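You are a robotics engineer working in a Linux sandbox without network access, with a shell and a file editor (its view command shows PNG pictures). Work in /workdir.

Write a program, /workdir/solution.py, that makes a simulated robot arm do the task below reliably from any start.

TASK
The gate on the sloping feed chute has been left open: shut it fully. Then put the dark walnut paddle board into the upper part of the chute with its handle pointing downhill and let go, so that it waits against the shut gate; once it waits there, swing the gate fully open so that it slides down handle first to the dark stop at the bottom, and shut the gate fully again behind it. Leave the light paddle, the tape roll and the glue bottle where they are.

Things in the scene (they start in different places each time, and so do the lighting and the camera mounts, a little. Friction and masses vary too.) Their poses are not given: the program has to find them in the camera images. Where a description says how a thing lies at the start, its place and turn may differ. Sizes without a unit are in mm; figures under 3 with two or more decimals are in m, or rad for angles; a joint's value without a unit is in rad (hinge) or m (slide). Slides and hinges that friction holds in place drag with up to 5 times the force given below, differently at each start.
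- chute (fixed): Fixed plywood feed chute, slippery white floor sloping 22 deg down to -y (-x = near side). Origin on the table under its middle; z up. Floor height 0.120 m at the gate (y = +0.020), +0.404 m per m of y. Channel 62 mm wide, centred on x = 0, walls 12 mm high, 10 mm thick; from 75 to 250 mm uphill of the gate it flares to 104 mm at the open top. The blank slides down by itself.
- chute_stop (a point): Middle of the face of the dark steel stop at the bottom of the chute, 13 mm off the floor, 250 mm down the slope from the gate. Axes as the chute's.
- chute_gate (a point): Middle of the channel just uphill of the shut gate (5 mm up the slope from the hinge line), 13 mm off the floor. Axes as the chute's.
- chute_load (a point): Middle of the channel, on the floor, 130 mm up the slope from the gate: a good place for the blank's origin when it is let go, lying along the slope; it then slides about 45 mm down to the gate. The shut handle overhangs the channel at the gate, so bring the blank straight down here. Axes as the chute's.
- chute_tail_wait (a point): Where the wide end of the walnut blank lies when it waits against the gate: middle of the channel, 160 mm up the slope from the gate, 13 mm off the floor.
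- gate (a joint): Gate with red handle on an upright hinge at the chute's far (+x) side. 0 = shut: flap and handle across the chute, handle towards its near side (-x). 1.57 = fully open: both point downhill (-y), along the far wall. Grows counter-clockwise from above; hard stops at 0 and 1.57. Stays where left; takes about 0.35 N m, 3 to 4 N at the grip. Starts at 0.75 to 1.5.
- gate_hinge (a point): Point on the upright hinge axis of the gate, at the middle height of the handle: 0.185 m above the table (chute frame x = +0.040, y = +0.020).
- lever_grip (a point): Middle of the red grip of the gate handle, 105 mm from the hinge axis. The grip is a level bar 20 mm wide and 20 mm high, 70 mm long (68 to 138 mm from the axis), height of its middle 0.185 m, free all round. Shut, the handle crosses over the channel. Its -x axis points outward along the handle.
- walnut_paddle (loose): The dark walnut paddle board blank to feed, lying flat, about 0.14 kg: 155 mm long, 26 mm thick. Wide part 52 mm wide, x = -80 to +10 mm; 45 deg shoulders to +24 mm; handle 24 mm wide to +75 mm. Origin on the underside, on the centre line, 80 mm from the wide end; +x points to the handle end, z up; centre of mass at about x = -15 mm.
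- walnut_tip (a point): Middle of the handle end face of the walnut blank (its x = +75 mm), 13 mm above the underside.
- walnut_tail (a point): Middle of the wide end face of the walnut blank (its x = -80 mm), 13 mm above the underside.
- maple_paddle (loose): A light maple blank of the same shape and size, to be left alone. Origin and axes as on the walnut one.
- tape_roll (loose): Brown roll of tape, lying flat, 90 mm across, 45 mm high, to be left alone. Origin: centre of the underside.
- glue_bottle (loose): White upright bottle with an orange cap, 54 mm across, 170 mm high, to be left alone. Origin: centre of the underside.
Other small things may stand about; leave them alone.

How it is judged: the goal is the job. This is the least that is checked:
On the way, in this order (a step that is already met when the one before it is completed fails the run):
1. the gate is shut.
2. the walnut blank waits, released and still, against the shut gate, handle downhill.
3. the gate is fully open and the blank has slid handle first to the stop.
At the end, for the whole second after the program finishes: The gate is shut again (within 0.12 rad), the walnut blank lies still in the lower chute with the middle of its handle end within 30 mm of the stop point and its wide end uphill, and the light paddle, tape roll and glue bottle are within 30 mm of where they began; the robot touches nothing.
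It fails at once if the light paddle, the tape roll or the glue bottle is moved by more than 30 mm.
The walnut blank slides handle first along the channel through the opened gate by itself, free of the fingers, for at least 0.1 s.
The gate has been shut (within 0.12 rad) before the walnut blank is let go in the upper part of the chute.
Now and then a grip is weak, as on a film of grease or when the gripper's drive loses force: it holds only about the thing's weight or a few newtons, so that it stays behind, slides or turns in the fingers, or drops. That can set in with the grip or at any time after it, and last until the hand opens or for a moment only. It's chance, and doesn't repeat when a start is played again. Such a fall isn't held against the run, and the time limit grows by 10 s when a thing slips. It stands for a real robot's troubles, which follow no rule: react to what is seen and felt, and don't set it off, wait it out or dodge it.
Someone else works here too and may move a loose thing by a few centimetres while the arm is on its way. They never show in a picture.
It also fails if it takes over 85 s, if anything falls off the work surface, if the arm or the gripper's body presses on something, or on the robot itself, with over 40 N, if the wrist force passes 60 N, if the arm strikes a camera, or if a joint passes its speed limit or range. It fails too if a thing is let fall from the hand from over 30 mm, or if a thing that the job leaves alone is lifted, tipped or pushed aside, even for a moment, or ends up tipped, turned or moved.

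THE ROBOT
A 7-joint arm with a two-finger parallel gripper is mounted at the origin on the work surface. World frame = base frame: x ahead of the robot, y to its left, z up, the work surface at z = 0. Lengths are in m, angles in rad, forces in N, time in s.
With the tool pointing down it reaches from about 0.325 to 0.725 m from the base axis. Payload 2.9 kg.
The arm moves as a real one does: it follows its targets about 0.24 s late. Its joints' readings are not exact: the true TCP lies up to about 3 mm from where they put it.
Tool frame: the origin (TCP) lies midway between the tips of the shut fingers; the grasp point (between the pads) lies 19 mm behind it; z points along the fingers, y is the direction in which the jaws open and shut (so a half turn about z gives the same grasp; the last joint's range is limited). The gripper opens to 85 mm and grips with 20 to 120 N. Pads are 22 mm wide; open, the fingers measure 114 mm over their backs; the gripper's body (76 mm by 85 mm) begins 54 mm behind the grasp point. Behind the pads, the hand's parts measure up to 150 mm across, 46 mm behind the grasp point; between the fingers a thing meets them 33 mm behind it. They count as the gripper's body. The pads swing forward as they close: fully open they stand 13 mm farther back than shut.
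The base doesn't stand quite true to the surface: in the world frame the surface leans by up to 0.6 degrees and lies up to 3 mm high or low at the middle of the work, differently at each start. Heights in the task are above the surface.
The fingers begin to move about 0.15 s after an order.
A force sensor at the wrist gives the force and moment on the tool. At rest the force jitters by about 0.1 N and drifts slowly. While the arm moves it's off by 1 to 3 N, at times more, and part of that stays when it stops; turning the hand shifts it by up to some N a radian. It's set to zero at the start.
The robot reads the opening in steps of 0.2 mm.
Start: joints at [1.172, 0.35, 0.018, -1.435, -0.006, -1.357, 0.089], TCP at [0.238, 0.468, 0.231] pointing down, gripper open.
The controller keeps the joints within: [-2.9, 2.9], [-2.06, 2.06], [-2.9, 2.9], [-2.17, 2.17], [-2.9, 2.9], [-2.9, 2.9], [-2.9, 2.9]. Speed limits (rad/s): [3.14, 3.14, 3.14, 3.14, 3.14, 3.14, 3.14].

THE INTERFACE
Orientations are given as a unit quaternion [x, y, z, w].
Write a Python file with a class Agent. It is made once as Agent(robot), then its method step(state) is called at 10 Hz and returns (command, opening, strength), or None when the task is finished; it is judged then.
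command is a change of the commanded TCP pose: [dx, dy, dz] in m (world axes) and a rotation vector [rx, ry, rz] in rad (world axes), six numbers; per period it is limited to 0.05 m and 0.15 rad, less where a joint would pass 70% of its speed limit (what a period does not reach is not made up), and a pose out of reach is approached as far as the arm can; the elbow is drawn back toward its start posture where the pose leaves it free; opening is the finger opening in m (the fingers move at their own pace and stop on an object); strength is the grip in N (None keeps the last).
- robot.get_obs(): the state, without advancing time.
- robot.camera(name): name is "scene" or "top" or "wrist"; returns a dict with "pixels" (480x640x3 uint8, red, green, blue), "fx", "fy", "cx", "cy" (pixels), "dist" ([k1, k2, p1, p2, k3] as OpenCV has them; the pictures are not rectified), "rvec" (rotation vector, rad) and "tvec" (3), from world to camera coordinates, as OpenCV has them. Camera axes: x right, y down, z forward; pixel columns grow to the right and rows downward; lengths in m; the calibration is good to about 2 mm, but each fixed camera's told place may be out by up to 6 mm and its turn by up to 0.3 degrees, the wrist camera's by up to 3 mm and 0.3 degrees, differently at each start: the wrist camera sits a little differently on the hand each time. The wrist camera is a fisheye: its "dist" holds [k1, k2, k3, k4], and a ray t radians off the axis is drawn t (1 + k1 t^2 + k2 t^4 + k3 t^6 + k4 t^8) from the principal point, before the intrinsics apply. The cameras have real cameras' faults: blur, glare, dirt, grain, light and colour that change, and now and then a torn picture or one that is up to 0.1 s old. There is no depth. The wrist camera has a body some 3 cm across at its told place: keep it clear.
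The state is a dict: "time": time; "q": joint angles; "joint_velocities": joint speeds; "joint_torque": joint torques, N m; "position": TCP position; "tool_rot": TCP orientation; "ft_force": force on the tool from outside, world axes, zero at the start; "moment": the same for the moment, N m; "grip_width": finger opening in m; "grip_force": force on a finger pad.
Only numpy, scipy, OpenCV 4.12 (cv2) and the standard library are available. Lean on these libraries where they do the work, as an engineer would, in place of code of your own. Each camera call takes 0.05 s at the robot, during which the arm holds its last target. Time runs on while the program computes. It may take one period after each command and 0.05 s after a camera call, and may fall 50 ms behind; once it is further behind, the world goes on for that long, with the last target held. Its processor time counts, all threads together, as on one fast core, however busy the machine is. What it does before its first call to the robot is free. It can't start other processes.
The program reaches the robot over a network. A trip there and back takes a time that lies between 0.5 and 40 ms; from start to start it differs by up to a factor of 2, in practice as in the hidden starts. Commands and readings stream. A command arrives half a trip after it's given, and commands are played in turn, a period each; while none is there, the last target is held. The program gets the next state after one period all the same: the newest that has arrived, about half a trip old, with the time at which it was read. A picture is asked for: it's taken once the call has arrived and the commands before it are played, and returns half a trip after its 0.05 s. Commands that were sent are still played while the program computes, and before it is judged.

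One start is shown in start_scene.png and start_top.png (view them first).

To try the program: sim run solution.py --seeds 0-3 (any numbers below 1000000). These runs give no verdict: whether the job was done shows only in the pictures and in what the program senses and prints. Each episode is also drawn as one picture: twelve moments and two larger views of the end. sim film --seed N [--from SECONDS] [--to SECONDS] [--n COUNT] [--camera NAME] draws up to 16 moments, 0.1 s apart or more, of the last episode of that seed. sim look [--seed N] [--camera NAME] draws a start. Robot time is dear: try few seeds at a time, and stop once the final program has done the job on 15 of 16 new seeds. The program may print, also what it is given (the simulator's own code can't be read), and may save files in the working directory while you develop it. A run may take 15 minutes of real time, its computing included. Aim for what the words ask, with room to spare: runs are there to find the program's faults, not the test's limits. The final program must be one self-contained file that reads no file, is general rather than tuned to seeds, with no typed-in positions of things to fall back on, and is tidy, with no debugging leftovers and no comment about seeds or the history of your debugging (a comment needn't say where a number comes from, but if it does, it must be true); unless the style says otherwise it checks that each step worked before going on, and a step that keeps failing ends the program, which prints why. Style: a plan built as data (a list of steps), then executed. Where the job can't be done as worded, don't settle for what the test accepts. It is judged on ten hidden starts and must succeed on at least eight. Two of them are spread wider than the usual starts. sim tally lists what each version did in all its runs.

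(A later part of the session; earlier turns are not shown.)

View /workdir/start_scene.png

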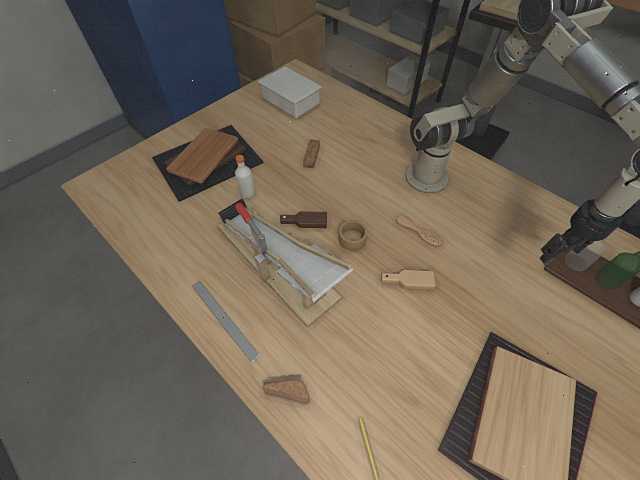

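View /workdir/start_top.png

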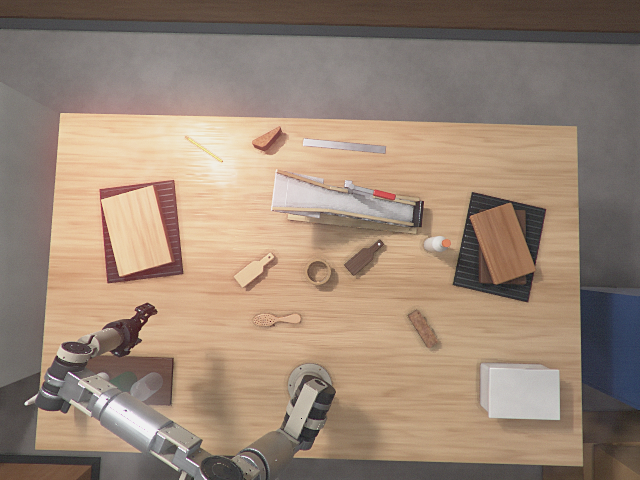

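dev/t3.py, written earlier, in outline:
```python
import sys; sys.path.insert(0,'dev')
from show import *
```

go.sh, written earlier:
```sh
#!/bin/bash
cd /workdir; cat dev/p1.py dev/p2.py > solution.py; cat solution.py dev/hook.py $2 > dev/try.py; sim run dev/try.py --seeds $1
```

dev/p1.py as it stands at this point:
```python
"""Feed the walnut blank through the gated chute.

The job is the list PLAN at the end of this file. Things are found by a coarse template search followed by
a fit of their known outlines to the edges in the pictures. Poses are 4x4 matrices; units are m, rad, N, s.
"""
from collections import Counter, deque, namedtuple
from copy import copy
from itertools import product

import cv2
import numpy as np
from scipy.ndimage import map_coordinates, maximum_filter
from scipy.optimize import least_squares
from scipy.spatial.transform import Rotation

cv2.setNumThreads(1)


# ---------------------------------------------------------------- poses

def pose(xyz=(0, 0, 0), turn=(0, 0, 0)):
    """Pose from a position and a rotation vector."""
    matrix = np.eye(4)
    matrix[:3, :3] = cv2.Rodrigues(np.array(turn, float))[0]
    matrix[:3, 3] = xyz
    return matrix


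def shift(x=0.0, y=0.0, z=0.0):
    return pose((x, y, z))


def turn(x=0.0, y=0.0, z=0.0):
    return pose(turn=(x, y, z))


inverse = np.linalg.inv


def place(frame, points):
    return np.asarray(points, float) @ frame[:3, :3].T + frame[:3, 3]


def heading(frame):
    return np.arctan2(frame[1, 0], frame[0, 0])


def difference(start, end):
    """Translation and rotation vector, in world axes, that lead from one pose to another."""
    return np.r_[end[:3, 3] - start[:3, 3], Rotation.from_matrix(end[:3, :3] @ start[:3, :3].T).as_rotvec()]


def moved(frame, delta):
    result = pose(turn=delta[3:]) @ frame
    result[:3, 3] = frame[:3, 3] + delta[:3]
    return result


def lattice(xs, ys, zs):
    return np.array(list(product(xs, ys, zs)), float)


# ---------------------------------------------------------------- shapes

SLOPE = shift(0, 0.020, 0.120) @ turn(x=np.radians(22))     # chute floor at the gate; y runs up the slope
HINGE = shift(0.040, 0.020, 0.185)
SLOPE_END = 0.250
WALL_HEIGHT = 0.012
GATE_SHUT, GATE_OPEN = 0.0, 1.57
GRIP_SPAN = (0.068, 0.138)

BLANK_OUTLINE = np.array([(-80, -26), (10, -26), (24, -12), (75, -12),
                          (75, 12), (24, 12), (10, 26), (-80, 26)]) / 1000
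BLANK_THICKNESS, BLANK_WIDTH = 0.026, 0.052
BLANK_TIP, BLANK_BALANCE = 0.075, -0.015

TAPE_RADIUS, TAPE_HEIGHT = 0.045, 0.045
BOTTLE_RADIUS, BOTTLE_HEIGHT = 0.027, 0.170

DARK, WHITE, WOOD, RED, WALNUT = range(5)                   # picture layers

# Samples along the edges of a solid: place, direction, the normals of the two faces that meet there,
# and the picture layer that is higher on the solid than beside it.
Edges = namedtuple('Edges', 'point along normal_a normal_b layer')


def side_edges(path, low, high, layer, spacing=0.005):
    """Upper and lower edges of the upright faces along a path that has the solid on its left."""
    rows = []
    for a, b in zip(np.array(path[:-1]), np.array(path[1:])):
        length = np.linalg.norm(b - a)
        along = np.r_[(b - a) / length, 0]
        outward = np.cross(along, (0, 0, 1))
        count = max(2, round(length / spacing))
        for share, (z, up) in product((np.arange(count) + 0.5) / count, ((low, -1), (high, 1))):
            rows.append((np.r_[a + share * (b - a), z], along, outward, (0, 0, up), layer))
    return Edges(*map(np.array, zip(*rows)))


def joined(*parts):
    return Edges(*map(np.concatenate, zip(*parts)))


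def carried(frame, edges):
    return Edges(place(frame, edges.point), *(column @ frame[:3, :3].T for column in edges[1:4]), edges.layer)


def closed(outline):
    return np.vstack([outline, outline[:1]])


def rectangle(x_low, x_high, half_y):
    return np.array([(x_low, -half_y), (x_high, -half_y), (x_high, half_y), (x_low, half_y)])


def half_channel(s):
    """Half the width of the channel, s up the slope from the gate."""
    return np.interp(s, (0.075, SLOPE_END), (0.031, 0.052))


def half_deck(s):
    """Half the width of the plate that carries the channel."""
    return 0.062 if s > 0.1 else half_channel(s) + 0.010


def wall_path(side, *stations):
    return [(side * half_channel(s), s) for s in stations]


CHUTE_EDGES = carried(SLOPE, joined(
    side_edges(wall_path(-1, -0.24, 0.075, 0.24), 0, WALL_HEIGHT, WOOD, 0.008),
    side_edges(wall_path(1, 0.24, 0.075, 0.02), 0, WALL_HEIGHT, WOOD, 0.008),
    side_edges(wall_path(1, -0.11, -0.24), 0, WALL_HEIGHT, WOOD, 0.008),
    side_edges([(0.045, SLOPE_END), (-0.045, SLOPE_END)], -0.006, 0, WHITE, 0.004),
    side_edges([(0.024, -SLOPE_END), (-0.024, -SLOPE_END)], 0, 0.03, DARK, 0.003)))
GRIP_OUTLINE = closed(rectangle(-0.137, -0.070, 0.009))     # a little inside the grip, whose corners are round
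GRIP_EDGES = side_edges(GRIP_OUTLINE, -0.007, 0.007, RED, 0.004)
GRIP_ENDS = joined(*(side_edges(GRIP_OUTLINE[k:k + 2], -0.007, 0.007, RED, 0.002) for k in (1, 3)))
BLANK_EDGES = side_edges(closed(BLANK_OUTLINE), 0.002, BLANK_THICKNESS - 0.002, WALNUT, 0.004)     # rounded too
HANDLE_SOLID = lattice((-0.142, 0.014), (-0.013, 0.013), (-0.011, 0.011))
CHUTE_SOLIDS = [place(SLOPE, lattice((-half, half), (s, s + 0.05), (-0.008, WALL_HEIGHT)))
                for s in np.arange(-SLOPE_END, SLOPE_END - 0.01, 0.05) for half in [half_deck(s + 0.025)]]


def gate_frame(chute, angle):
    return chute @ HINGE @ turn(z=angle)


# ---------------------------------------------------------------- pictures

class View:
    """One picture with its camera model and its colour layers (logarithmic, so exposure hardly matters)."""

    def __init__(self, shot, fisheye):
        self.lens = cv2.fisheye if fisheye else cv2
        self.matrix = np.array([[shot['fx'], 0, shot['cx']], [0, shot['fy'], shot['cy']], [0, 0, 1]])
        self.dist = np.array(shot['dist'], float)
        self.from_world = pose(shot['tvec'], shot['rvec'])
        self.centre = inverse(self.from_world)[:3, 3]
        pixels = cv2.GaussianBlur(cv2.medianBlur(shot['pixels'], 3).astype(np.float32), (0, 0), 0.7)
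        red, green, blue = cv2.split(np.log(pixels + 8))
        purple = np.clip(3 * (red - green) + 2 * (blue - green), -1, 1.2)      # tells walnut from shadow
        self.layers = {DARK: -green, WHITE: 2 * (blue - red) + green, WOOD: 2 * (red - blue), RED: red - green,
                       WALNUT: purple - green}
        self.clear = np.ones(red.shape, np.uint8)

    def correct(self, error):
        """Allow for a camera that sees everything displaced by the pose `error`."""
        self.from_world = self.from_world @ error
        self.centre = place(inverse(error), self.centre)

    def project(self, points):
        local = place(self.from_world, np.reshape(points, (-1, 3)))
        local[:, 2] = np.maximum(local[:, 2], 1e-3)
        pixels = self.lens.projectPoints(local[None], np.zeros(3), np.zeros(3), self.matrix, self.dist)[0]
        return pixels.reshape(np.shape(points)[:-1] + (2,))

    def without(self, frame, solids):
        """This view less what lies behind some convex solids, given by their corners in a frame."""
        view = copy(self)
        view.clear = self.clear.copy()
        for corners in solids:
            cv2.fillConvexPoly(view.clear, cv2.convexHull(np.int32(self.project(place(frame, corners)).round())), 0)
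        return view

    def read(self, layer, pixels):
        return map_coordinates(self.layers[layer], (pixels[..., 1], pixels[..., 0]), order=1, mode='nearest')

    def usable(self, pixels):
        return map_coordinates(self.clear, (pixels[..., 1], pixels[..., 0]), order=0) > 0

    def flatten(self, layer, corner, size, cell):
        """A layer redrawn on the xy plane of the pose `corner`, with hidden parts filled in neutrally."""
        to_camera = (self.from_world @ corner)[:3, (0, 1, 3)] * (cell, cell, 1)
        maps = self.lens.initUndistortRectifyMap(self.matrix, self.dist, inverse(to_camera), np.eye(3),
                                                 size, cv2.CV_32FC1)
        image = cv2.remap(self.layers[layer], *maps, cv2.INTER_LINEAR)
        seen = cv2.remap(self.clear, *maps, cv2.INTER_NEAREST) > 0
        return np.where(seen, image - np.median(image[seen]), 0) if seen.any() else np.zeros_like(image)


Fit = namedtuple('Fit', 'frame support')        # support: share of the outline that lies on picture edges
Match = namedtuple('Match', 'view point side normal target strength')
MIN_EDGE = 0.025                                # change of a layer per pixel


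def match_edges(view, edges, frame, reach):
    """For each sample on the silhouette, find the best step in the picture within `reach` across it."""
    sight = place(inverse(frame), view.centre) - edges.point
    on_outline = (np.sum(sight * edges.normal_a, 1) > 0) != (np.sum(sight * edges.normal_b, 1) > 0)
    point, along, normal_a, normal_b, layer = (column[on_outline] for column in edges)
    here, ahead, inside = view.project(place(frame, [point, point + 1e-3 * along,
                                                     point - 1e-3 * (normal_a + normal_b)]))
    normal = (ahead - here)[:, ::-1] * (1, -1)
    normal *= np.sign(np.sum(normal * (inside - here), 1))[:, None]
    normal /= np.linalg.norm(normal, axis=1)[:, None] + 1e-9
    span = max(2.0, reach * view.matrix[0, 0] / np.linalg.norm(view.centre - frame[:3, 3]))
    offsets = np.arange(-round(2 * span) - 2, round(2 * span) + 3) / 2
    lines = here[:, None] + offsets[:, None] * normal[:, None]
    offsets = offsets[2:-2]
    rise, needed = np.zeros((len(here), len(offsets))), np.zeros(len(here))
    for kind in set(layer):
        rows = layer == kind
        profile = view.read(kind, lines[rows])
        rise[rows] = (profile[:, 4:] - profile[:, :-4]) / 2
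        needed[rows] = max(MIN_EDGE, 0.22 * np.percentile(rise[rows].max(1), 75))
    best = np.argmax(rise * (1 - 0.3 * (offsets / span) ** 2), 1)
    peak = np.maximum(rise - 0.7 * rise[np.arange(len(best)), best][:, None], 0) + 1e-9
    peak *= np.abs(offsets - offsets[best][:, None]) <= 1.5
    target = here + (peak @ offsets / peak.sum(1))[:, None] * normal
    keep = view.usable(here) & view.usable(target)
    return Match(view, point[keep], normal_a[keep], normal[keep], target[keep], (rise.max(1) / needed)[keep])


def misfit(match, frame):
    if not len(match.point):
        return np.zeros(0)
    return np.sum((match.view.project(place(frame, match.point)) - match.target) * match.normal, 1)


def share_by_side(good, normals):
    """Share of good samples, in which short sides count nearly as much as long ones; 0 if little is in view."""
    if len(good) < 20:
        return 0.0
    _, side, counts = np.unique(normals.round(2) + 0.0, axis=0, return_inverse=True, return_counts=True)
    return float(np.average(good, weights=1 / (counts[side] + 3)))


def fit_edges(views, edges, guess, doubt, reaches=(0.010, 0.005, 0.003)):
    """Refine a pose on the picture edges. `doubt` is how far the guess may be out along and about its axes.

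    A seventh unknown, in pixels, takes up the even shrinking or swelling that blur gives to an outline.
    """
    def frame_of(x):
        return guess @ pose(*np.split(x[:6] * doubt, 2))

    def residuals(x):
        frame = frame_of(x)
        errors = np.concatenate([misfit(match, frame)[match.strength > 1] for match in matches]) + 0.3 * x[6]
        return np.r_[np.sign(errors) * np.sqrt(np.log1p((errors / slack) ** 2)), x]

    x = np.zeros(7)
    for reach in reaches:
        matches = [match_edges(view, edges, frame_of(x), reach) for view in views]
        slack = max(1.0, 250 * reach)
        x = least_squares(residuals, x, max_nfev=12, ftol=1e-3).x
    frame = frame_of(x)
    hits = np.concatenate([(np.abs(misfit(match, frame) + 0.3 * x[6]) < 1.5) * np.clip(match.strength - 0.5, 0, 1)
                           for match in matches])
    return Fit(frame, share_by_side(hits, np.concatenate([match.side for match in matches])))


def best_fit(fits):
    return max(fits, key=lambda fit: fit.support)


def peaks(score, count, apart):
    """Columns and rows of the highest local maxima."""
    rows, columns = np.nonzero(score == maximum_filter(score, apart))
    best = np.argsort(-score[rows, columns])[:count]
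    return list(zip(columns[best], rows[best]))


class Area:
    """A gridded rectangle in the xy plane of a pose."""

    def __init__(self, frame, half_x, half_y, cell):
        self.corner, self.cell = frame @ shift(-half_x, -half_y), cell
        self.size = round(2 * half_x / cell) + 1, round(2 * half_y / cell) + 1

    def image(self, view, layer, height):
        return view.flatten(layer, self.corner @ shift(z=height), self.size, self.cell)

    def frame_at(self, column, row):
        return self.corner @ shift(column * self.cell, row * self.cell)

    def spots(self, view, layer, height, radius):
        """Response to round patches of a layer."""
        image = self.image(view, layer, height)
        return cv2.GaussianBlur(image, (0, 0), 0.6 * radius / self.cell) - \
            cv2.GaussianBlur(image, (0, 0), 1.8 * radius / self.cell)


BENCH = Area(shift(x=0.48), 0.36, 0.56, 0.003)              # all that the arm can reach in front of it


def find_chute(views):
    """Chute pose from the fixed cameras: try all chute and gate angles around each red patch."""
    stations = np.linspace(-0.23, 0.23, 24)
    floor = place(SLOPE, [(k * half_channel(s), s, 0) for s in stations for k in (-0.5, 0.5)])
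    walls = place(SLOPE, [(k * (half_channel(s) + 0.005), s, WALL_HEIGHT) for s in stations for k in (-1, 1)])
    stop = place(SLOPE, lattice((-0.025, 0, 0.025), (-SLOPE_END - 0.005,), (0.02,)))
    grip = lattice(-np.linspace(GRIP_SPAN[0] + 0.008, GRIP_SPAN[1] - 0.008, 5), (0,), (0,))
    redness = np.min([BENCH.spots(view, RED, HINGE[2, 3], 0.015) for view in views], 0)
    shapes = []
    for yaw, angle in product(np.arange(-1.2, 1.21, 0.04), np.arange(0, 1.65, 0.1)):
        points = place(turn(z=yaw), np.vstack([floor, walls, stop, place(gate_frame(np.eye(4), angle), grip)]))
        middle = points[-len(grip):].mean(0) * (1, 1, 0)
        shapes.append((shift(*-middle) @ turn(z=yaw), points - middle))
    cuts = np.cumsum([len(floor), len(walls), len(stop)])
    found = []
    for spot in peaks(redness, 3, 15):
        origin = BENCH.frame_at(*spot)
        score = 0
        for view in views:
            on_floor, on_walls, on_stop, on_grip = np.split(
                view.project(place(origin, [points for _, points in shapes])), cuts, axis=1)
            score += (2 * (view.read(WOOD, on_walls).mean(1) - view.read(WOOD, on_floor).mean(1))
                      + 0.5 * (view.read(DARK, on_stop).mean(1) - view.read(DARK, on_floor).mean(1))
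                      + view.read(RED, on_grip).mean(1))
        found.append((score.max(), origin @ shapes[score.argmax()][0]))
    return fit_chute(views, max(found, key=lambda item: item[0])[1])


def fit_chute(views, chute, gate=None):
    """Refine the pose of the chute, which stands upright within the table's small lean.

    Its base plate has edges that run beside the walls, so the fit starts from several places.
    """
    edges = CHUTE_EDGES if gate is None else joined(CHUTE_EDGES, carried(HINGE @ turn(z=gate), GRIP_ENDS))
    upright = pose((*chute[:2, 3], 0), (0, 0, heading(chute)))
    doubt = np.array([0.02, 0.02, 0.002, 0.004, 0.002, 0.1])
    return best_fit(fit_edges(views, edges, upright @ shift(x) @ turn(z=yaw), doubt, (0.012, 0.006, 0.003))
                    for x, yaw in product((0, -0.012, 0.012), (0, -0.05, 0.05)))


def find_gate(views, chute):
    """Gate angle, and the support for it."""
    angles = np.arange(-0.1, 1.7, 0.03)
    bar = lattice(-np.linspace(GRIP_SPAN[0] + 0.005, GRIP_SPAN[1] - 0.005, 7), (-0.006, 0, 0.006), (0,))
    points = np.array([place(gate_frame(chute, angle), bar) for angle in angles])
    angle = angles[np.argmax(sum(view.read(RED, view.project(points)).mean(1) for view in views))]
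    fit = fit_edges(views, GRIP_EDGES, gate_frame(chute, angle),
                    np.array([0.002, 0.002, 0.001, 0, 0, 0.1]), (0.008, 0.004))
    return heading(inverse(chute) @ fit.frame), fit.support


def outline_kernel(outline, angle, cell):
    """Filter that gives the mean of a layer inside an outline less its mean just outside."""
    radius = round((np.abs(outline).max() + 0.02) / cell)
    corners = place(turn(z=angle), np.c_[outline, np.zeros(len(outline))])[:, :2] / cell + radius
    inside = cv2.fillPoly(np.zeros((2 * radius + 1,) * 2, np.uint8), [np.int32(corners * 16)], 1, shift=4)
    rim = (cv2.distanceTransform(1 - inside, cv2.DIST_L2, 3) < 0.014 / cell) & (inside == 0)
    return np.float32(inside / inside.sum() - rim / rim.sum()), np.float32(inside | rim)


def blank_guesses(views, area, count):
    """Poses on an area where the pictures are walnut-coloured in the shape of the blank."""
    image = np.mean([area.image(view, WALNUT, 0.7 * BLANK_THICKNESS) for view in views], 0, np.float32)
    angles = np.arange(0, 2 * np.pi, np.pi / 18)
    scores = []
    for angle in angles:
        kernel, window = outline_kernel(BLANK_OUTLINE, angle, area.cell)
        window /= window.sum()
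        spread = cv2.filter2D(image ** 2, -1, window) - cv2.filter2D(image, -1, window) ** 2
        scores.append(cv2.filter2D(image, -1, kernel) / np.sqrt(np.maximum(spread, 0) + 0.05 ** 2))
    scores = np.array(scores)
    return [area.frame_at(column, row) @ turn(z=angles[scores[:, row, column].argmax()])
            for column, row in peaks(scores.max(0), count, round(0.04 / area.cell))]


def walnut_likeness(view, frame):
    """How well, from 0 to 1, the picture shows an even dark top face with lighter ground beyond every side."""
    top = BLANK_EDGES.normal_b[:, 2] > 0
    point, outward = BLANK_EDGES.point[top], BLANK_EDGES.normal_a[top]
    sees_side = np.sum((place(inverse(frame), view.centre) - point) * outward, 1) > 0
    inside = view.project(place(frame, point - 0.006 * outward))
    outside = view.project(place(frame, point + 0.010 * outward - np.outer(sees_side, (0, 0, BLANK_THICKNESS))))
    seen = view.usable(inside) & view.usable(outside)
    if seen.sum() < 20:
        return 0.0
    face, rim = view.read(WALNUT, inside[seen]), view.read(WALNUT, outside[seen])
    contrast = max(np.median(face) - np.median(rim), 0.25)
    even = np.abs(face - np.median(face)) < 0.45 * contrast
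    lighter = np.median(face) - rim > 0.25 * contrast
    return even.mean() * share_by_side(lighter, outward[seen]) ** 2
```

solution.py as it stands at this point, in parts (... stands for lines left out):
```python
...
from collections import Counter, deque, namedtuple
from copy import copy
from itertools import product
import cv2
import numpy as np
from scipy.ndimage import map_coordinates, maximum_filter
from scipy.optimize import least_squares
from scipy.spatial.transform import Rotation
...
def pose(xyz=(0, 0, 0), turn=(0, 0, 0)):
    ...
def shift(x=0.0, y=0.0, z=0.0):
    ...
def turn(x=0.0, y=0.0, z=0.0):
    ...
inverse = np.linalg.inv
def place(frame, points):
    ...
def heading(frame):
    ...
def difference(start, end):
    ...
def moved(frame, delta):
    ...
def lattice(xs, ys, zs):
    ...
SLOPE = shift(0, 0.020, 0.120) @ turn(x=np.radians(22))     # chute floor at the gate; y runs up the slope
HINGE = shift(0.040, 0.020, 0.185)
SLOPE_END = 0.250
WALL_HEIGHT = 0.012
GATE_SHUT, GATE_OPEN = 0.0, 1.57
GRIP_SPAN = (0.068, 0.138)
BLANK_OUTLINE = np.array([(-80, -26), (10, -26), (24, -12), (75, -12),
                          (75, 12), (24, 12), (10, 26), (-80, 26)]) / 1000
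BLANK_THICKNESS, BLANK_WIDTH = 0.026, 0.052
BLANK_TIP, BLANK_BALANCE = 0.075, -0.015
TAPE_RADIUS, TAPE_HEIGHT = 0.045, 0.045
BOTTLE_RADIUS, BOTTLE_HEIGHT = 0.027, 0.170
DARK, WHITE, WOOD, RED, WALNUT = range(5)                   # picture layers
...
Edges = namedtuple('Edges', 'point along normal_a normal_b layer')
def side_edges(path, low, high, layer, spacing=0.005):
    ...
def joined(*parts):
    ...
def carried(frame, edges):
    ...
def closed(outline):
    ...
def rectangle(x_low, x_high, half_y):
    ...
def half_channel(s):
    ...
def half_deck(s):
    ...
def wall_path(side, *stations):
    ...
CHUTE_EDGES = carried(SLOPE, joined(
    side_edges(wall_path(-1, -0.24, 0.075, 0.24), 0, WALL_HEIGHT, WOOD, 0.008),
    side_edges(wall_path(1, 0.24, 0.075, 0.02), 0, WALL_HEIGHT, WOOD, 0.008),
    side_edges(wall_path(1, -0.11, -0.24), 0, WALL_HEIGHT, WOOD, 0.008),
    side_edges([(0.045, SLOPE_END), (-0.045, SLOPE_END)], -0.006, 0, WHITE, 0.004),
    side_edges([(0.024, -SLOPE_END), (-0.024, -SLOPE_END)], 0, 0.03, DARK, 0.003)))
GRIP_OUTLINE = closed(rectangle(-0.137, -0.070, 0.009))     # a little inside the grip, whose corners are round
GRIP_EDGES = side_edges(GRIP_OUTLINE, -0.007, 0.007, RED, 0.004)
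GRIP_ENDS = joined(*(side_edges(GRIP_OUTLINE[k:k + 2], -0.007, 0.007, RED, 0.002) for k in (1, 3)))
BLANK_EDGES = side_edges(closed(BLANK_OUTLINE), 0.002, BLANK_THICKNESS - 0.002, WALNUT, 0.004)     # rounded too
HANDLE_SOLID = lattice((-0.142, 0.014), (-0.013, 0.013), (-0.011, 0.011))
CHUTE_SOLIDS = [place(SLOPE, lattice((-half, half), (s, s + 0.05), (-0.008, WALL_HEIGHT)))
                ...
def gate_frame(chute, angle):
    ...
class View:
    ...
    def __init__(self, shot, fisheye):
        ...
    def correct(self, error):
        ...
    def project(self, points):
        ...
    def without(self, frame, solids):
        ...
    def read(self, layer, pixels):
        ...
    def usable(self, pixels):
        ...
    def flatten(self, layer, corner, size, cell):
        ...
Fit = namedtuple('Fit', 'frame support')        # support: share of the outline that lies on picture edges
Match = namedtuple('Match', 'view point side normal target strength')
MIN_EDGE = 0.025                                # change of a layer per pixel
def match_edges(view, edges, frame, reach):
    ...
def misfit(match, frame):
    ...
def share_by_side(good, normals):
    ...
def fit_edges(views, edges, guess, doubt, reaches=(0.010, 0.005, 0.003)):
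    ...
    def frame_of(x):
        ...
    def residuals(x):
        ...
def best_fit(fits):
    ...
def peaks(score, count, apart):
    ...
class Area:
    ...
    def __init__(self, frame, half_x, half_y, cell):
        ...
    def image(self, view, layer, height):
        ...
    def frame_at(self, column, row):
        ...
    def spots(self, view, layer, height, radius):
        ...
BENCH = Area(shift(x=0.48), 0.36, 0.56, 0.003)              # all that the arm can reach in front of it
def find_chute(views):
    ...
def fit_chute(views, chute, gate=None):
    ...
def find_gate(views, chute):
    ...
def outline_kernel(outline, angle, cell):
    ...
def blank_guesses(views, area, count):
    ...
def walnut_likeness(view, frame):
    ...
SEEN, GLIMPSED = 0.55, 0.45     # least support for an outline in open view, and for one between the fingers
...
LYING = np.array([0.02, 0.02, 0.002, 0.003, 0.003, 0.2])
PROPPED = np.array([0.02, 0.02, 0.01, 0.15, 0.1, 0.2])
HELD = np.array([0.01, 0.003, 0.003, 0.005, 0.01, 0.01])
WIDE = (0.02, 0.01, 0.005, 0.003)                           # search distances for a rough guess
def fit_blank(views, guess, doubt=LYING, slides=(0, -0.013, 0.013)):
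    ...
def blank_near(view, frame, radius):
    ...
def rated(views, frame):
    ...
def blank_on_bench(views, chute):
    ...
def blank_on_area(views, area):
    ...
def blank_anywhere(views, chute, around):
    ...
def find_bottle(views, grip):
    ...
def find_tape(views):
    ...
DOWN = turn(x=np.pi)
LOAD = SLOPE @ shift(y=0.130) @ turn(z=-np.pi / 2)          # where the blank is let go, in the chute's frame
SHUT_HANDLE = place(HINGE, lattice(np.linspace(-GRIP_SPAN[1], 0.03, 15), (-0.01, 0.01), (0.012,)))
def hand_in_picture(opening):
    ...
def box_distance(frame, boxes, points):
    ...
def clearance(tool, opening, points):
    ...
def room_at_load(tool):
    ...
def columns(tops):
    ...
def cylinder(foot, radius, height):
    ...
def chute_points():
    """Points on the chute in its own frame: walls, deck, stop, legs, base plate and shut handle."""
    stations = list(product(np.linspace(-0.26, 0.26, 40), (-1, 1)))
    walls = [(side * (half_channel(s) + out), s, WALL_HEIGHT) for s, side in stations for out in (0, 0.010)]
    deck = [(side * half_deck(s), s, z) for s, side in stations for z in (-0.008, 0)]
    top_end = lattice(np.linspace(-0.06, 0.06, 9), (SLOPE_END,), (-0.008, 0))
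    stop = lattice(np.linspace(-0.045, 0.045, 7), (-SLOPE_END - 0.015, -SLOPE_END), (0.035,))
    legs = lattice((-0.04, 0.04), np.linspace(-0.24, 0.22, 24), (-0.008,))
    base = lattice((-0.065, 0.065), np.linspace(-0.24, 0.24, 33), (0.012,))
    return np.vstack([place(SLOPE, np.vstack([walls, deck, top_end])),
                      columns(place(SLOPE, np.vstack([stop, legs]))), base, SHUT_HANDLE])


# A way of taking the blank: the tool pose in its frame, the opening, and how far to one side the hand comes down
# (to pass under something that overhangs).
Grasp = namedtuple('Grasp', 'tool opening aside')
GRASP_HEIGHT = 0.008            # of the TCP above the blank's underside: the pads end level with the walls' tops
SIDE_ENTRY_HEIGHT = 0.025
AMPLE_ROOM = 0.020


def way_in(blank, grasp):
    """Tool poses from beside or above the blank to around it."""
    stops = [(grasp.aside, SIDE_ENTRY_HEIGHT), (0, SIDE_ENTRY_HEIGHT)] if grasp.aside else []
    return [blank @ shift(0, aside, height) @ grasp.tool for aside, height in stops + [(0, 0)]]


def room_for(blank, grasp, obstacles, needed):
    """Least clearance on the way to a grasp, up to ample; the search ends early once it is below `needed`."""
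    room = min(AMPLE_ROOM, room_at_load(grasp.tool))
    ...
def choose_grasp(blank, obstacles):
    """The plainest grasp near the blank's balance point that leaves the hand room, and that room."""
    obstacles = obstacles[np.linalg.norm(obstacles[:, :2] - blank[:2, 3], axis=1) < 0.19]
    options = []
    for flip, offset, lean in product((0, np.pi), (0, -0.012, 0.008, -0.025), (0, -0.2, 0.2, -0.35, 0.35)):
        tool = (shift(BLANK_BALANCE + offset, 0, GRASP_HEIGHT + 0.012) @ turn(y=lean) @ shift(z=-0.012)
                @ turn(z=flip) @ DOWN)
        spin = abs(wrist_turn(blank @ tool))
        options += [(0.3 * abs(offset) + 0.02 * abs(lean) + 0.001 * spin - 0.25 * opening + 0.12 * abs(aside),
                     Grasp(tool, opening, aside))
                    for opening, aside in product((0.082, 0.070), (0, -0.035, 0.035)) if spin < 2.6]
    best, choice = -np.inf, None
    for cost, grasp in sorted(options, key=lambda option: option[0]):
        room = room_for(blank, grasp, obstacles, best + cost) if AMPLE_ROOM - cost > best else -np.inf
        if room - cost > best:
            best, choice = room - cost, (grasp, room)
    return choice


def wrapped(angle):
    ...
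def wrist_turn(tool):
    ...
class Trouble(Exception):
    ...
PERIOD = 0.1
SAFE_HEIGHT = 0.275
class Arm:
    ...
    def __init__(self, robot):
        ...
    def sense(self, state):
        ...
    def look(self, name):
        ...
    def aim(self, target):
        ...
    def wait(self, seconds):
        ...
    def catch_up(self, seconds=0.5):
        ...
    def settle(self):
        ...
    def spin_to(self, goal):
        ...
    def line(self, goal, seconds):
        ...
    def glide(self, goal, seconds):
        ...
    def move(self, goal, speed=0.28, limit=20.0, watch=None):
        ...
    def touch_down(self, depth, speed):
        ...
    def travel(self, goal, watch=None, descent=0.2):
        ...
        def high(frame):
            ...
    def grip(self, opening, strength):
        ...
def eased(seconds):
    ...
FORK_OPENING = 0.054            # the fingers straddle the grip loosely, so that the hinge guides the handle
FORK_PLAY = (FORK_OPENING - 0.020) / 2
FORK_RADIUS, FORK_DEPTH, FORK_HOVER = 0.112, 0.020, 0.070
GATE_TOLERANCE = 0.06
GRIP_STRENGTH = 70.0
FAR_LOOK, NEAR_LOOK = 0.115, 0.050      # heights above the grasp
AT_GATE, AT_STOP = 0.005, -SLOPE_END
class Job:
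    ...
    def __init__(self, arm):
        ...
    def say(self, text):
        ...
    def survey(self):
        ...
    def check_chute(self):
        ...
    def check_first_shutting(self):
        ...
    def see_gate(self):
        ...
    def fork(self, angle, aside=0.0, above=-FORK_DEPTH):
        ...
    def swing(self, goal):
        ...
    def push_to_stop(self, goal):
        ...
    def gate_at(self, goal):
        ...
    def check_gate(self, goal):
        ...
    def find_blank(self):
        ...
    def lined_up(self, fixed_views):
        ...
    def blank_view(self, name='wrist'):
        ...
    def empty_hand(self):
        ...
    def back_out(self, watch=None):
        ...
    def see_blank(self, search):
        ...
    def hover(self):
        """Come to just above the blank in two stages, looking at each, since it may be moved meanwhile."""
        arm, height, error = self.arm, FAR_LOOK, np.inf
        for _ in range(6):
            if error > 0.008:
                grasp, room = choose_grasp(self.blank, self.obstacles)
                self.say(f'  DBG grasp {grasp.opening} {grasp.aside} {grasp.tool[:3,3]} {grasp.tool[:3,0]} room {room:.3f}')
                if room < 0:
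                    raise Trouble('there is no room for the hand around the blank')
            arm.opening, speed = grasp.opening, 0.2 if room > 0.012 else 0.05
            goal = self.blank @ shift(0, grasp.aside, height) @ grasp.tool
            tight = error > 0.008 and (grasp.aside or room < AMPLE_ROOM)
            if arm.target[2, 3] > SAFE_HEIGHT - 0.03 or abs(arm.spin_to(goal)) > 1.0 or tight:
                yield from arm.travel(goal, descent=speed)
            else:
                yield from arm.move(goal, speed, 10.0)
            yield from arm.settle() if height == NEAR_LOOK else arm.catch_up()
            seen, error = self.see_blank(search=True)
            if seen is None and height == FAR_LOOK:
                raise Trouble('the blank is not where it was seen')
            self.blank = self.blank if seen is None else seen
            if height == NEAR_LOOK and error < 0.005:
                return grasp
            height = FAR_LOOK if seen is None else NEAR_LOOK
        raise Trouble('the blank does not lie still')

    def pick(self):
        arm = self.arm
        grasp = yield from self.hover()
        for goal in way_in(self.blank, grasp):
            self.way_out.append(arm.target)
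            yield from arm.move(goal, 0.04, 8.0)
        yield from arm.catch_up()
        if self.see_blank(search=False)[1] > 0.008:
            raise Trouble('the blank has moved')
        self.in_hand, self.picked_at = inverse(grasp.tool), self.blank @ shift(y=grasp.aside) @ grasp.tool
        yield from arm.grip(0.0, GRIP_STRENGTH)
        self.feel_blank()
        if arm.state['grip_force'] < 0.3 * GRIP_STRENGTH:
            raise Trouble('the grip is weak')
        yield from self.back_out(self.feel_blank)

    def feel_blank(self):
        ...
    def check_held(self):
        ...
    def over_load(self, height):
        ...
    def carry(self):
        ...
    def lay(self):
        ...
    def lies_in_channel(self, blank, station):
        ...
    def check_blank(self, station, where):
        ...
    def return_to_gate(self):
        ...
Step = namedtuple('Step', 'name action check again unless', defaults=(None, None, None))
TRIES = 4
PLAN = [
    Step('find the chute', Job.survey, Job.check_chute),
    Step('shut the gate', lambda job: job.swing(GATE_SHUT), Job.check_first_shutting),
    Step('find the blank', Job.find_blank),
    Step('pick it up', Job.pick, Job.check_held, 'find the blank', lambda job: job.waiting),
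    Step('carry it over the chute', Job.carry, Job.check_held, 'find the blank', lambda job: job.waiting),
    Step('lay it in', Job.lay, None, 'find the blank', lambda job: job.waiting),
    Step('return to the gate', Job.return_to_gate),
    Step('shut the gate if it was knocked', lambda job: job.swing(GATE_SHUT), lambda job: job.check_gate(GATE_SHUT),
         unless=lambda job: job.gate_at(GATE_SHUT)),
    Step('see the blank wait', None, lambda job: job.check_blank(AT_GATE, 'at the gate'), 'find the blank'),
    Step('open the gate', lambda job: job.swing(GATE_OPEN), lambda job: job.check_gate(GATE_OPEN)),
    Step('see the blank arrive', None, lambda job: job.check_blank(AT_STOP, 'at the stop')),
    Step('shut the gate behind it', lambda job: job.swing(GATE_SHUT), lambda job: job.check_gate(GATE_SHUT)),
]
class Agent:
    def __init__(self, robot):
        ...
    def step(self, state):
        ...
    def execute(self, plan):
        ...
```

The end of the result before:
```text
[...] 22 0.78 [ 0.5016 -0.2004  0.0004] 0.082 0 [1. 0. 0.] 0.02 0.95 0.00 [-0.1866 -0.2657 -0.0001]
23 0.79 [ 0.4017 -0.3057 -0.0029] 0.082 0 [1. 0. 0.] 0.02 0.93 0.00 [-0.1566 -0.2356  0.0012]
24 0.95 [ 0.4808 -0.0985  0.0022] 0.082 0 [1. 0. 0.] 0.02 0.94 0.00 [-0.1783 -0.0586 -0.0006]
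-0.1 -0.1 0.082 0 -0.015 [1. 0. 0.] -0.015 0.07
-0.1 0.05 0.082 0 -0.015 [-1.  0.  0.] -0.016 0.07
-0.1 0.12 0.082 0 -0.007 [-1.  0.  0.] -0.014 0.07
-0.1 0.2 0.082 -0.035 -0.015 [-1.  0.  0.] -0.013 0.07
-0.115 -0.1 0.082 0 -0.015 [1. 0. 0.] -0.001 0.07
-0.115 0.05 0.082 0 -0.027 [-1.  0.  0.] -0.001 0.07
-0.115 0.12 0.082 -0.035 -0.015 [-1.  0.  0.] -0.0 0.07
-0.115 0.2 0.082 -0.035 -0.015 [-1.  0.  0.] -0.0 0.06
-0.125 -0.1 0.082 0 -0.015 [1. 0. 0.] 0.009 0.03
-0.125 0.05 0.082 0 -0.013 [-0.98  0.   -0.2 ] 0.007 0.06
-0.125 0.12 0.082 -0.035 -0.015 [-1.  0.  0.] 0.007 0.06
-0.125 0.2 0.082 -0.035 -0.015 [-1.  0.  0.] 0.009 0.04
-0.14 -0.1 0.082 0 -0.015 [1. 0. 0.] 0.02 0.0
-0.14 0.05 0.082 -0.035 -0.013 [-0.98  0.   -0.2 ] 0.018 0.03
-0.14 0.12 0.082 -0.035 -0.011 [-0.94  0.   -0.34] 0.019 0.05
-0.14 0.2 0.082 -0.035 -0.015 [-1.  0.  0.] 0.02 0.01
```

```bash
cd /workdir; cat > dev/t12.py <<'E'
import sys; sys.path.insert(0,'dev')
from t3 import *
shots,log,chute=load(21); ims=[]
for s in [x for x in shots if 34<x[2]['time']<38][1:3]:
    v=view(s); im=cv2.resize(img(s),None,fx=2.5,fy=2.5)
    def L(p,col):
        for q in v.project(place(chute,p)): cv2.circle(im,tuple(np.int32((q+.5)*2.5)),2,col,-1)
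    L(lattice((-0.065,),np.linspace(-.24,.24,25),(0.012,)),(255,0,0))
    L(lattice((-0.04,-0.02),np.linspace(-.24,.24,25),(0.012,)),(0,0,255))
    L(lattice((-0.04,),(0,0.2),np.linspace(0.012,0.11,10)),(0,0,255))
    L(place(SLOPE,[(-half_deck(s),s,z) for s in np.linspace(-.25,.25,51) for z in (0,-.008)]),(0,160,0))
    ims.append(im[:650])
sheet(ims,1)
E
python3 dev/t12.py
```

View /tmp/a.png

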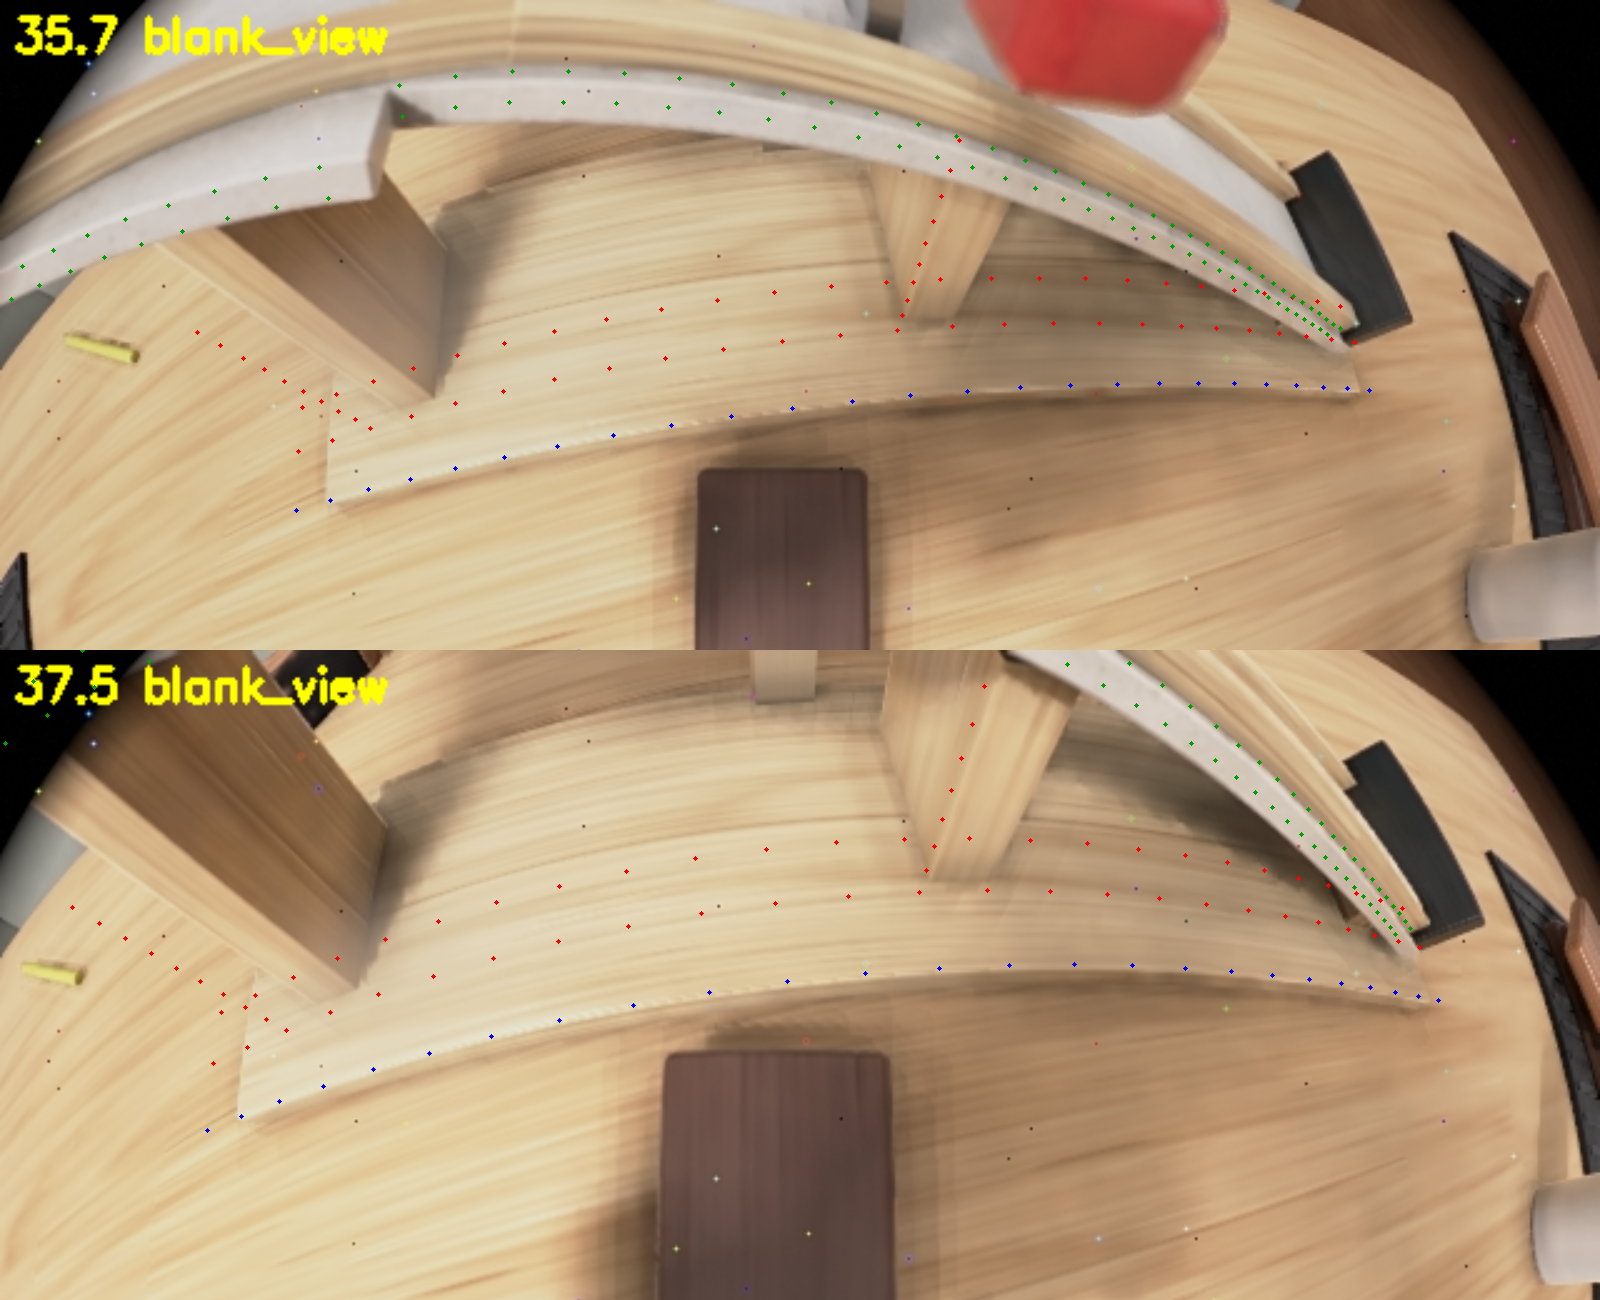

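```bash
cd /workdir; python3 - <<'E'
def rep(a,b):
    global s
    assert s.count(a)==1,a
    s=s.replace(a,b)
s=open('dev/p1.py').read()
rep("return 0.062 if s > 0.1 else","return 0.063 if s > 0.08 else")
open('dev/p1.py','w').write(s)
s=open('dev/p2.py').read()
rep("for z in (-0.008, 0)]","for z in (-0.010, 0)]")
rep("(SLOPE_END,), (-0.008, 0))","(SLOPE_END,), (-0.010, 0))")
rep("legs = lattice((-0.04, 0.04), np.linspace(-0.24, 0.22, 24), (-0.008,))","legs = lattice((-0.034, 0.034), (-0.045, -0.02, 0.145, 0.175), (-0.010,))")
rep("np.linspace(-0.24, 0.24, 33), (0.012,))","np.linspace(-0.23, 0.22, 31), (0.012,))")
a=s.index("# A way of taking"); b=s.index("GRASP_HEIGHT =")
s=s[:a]+'''# A way of taking the blank: the tool pose in its frame, the opening, how far to one side the hand comes down
# (to pass under something that overhangs) and how far to that side it stays (closing then draws the blank over).
Grasp = namedtuple('Grasp', 'tool opening aside off_centre')
'''+s[b:]
rep('''    stops = [(grasp.aside, SIDE_ENTRY_HEIGHT), (0, SIDE_ENTRY_HEIGHT)] if grasp.aside else []
    return [blank @ shift(0, aside, height) @ grasp.tool for aside, height in stops + [(0, 0)]]''',
'''    stops = [(grasp.aside, SIDE_ENTRY_HEIGHT), (grasp.off_centre, SIDE_ENTRY_HEIGHT)] if grasp.aside else []
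    return [blank @ shift(0, aside, height) @ grasp.tool for aside, height in stops + [(grasp.off_centre, 0)]]''')
rep('''        options += [(0.3 * abs(offset) + 0.02 * abs(lean) + 0.001 * spin - 0.25 * opening + 0.12 * abs(aside),
                     Grasp(tool, opening, aside))
                    for opening, aside in product((0.082, 0.070), (0, -0.035, 0.035)) if spin < 2.6]''',
'''        options += [(0.3 * abs(offset) + 0.02 * abs(lean) + 0.001 * spin + cost, Grasp(tool, *entry))
                    for cost, *entry in ENTRIES if spin < 2.6]''')
rep('''AMPLE_ROOM = 0.020
''','''AMPLE_ROOM = 0.020
# Cost (as room given up), opening, aside, off centre.
ENTRIES = [(0, 0.082, 0, 0), (0.003, 0.070, 0, 0),
           (0.004, 0.082, -0.035, 0), (0.004, 0.082, 0.035, 0),
           (0.009, 0.085, -0.035, -0.008), (0.009, 0.085, 0.035, 0.008)]
''')
rep("self.blank @ shift(y=grasp.aside) @ grasp.tool","self.blank @ shift(y=grasp.aside) @ grasp.tool")
rep("DBG grasp {grasp.opening} {grasp.aside}","DBG grasp {grasp[1:]}")
rep("if room < 0:","if room < -0.003:")
open('dev/p2.py','w').write(s)
E
for s in 124 109 134; do dev/go.sh $s; done
```

```text
seed 124: ran (52.23 s, 1.92 s of it while the program computed)
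  peaks (forces smoothed over 0.04 s; joint_speed as a share of its limit): {'wrist_N': 15.98, 'joint_speed': 0.4}
  printed:
      0.0 s  find the chute
      4.1 s    DBG chute 0.98 [-0.0129  0.0035 -0.0086  0.0018  0.0001  0.0001]
      4.1 s  shut the gate
     12.3 s    DBG chute 0.97 [-0.0005  0.0004 -0.0002 -0.0017 -0.      0.0011]
     12.3 s    the gate stands at 0.01 rad
     12.3 s  find the blank
     12.3 s    DBG found 0.83 [ 0.3752  0.2866 -0.0002] [0.     0.0001 1.    ]
     12.3 s  pick it up
     12.3 s    DBG grasp (0.082, -0.035, 0) [-0.015  0.     0.008] [-1.  0.  0.] room 0.007
     19.7 s    DBG see 0.89 [-0.0001 -0.0054 -0.0004  0.0009  0.0004  0.0017]
     21.8 s    DBG see 0.91 [-0.0001 -0.0005  0.0012  0.0005 -0.0002 -0.0046]
     24.5 s    DBG see 0.92 [ 0.0004 -0.0008 -0.0002 -0.0003 -0.0002  0.0045]
     26.7 s    DBG held 0.98 [ 0.0016 -0.0003  0.0004 -0.0002 -0.0015 -0.0055]
     26.7 s  carry it over the chute
     30.1 s    DBG held 0.98 [ 0.0013 -0.0003  0.0009 -0.0004 -0.0028 -0.0053]
     30.1 s  lay it in
     32.1 s    DBG touch [ 0.0039 -0.006  -0.0015]
     32.9 s  return to the gate
     35.8 s  see the blank wait
     35.8 s    DBG at the gate 0.95 0.84 [-0.0002  0.0131 -0.0003]
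     35.8 s  open the gate
     43.2 s    the gate stands at 1.58 rad
     43.2 s  see the blank arrive
     43.2 s    DBG at the stop 0.69 0.56 [-0.0024 -0.2493  0.0009]
     43.2 s  shut the gate behind it
     50.9 s    the gate stands at 0.01 rad
     50.9 s  done
    saved run25
seed 124 drawn, picture: /workdir/pics/film_27_124.png
1 run
seed 109: ran (50.09 s, 2.07 s of it while the program computed)
  peaks (forces smoothed over 0.04 s; joint_speed as a share of its limit): {'wrist_N': 15.69, 'joint_speed': 0.44}
  printed:
      0.0 s  find the chute
      3.5 s    DBG chute 0.89 [ 0.0012 -0.0062  0.0002  0.0013  0.0004 -0.0025]
      3.5 s  shut the gate
     13.1 s    DBG chute 0.97 [-0.0005 -0.0005  0.0003  0.0009 -0.0002 -0.0005]
     13.1 s    the gate stands at -0.01 rad
     13.1 s  find the blank
     13.1 s    DBG found 0.83 [ 0.4557  0.2668 -0.0004] [ 0.0001 -0.0001  1.    ]
     13.1 s  pick it up
     13.1 s    DBG grasp (0.082, -0.035, 0) [-0.015  0.     0.008] [-1.  0.  0.] room 0.020
     18.2 s    DBG see 0.90 [-0.      0.003   0.0004  0.0006 -0.0006 -0.0001]
     19.5 s    DBG see 0.94 [-0.0002 -0.0011 -0.0002 -0.     -0.0009 -0.002 ]
     22.4 s    DBG see 0.98 [-0.0005 -0.0005 -0.0009 -0.0013 -0.     -0.0008]
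     24.5 s    DBG held 1.00 [ 0.0003  0.0022  0.0011  0.0001 -0.0089  0.0017]
     24.5 s  carry it over the chute
     27.8 s    DBG held 0.93 [ 0.0006  0.0022  0.0009 -0.     -0.0087  0.002 ]
     27.8 s  lay it in
     30.0 s    DBG touch [ 0.0011 -0.004  -0.0047]
     30.9 s  return to the gate
     33.8 s  see the blank wait
     33.8 s    DBG at the gate 0.93 0.99 [ 0.0008  0.0155 -0.002 ]
     33.8 s  open the gate
     40.9 s    the gate stands at 1.58 rad
     40.9 s  see the blank arrive
     40.9 s    DBG at the stop 0.74 0.53 [-0.003  -0.2431 -0.0004]
     40.9 s  shut the gate behind it
     48.7 s    the gate stands at -0.01 rad
     48.7 s  done
    saved run26
seed 109 drawn, picture: /workdir/pics/film_28_109.png
1 run
seed 134: ran (53.47 s, 4.38 s of it while the program computed)
  peaks (forces smoothed over 0.04 s; joint_speed as a share of its limit): {'wrist_N': 16.64, 'joint_speed': 0.43}; upsets: ['walnut_paddle was moved 31 mm at 21.7 s']
  printed:
      0.0 s  find the chute
      4.3 s    DBG chute 0.93 [ 0.0045  0.009  -0.0044  0.0069  0.0003 -0.003 ]
      4.3 s  shut the gate
     13.4 s    DBG chute 0.95 [-0.0003 -0.0006  0.0001  0.0015  0.0006 -0.0006]
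     13.4 s    the gate stands at 0.00 rad
     13.4 s  find the blank
     13.4 s    DBG found 0.37 [ 0.4145  0.268  -0.002 ] [ 0.0001 -0.      1.    ]
     13.4 s    the walnut blank is not seen
     13.4 s  find the blank
     16.4 s    DBG found 0.59 [ 0.4155  0.2685 -0.0009] [-0.0002 -0.0008  1.    ]
     16.4 s  pick it up
     16.4 s    DBG grasp (0.082, 0, 0) [-0.015  0.     0.008] [-1.  0.  0.] room 0.020
     22.4 s    DBG see 0.93 [-0.0352 -0.0155 -0.0012  0.0007  0.0009 -0.0049]
     22.4 s    DBG grasp (0.082, 0, 0) [-0.015  0.     0.008] [-1.  0.  0.] room 0.020
     24.7 s    DBG see 0.99 [ 0.0005 -0.0009  0.0008  0.0002  0.0001 -0.0029]
     26.6 s    DBG see 0.92 [ 0.0002 -0.0008 -0.0008 -0.0001 -0.      0.0005]
     28.0 s    DBG held 0.90 [-0.0003 -0.0027  0.0003 -0.0002 -0.0019  0.0026]
     28.0 s  carry it over the chute
     31.5 s    DBG held 0.91 [-0.0005 -0.0027  0.0008 -0.0001 -0.001   0.0027]
     31.5 s  lay it in
     33.6 s    DBG touch [ 0.0016 -0.0047 -0.0025]
     34.5 s  return to the gate
     37.4 s  see the blank wait
     37.4 s    DBG at the gate 0.92 0.98 [ 0.0035  0.0141 -0.0006]
     37.4 s  open the gate
     44.6 s    the gate stands at 1.57 rad
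     44.6 s  see the blank arrive
     44.6 s    DBG at the stop 0.77 0.52 [-0.0077 -0.2505 -0.0008]
     44.6 s  shut the gate behind it
     52.1 s    the gate stands at 0.00 rad
     52.1 s  done
    saved run27
seed 134 drawn, picture: /workdir/pics/film_29_134.png
1 run
```

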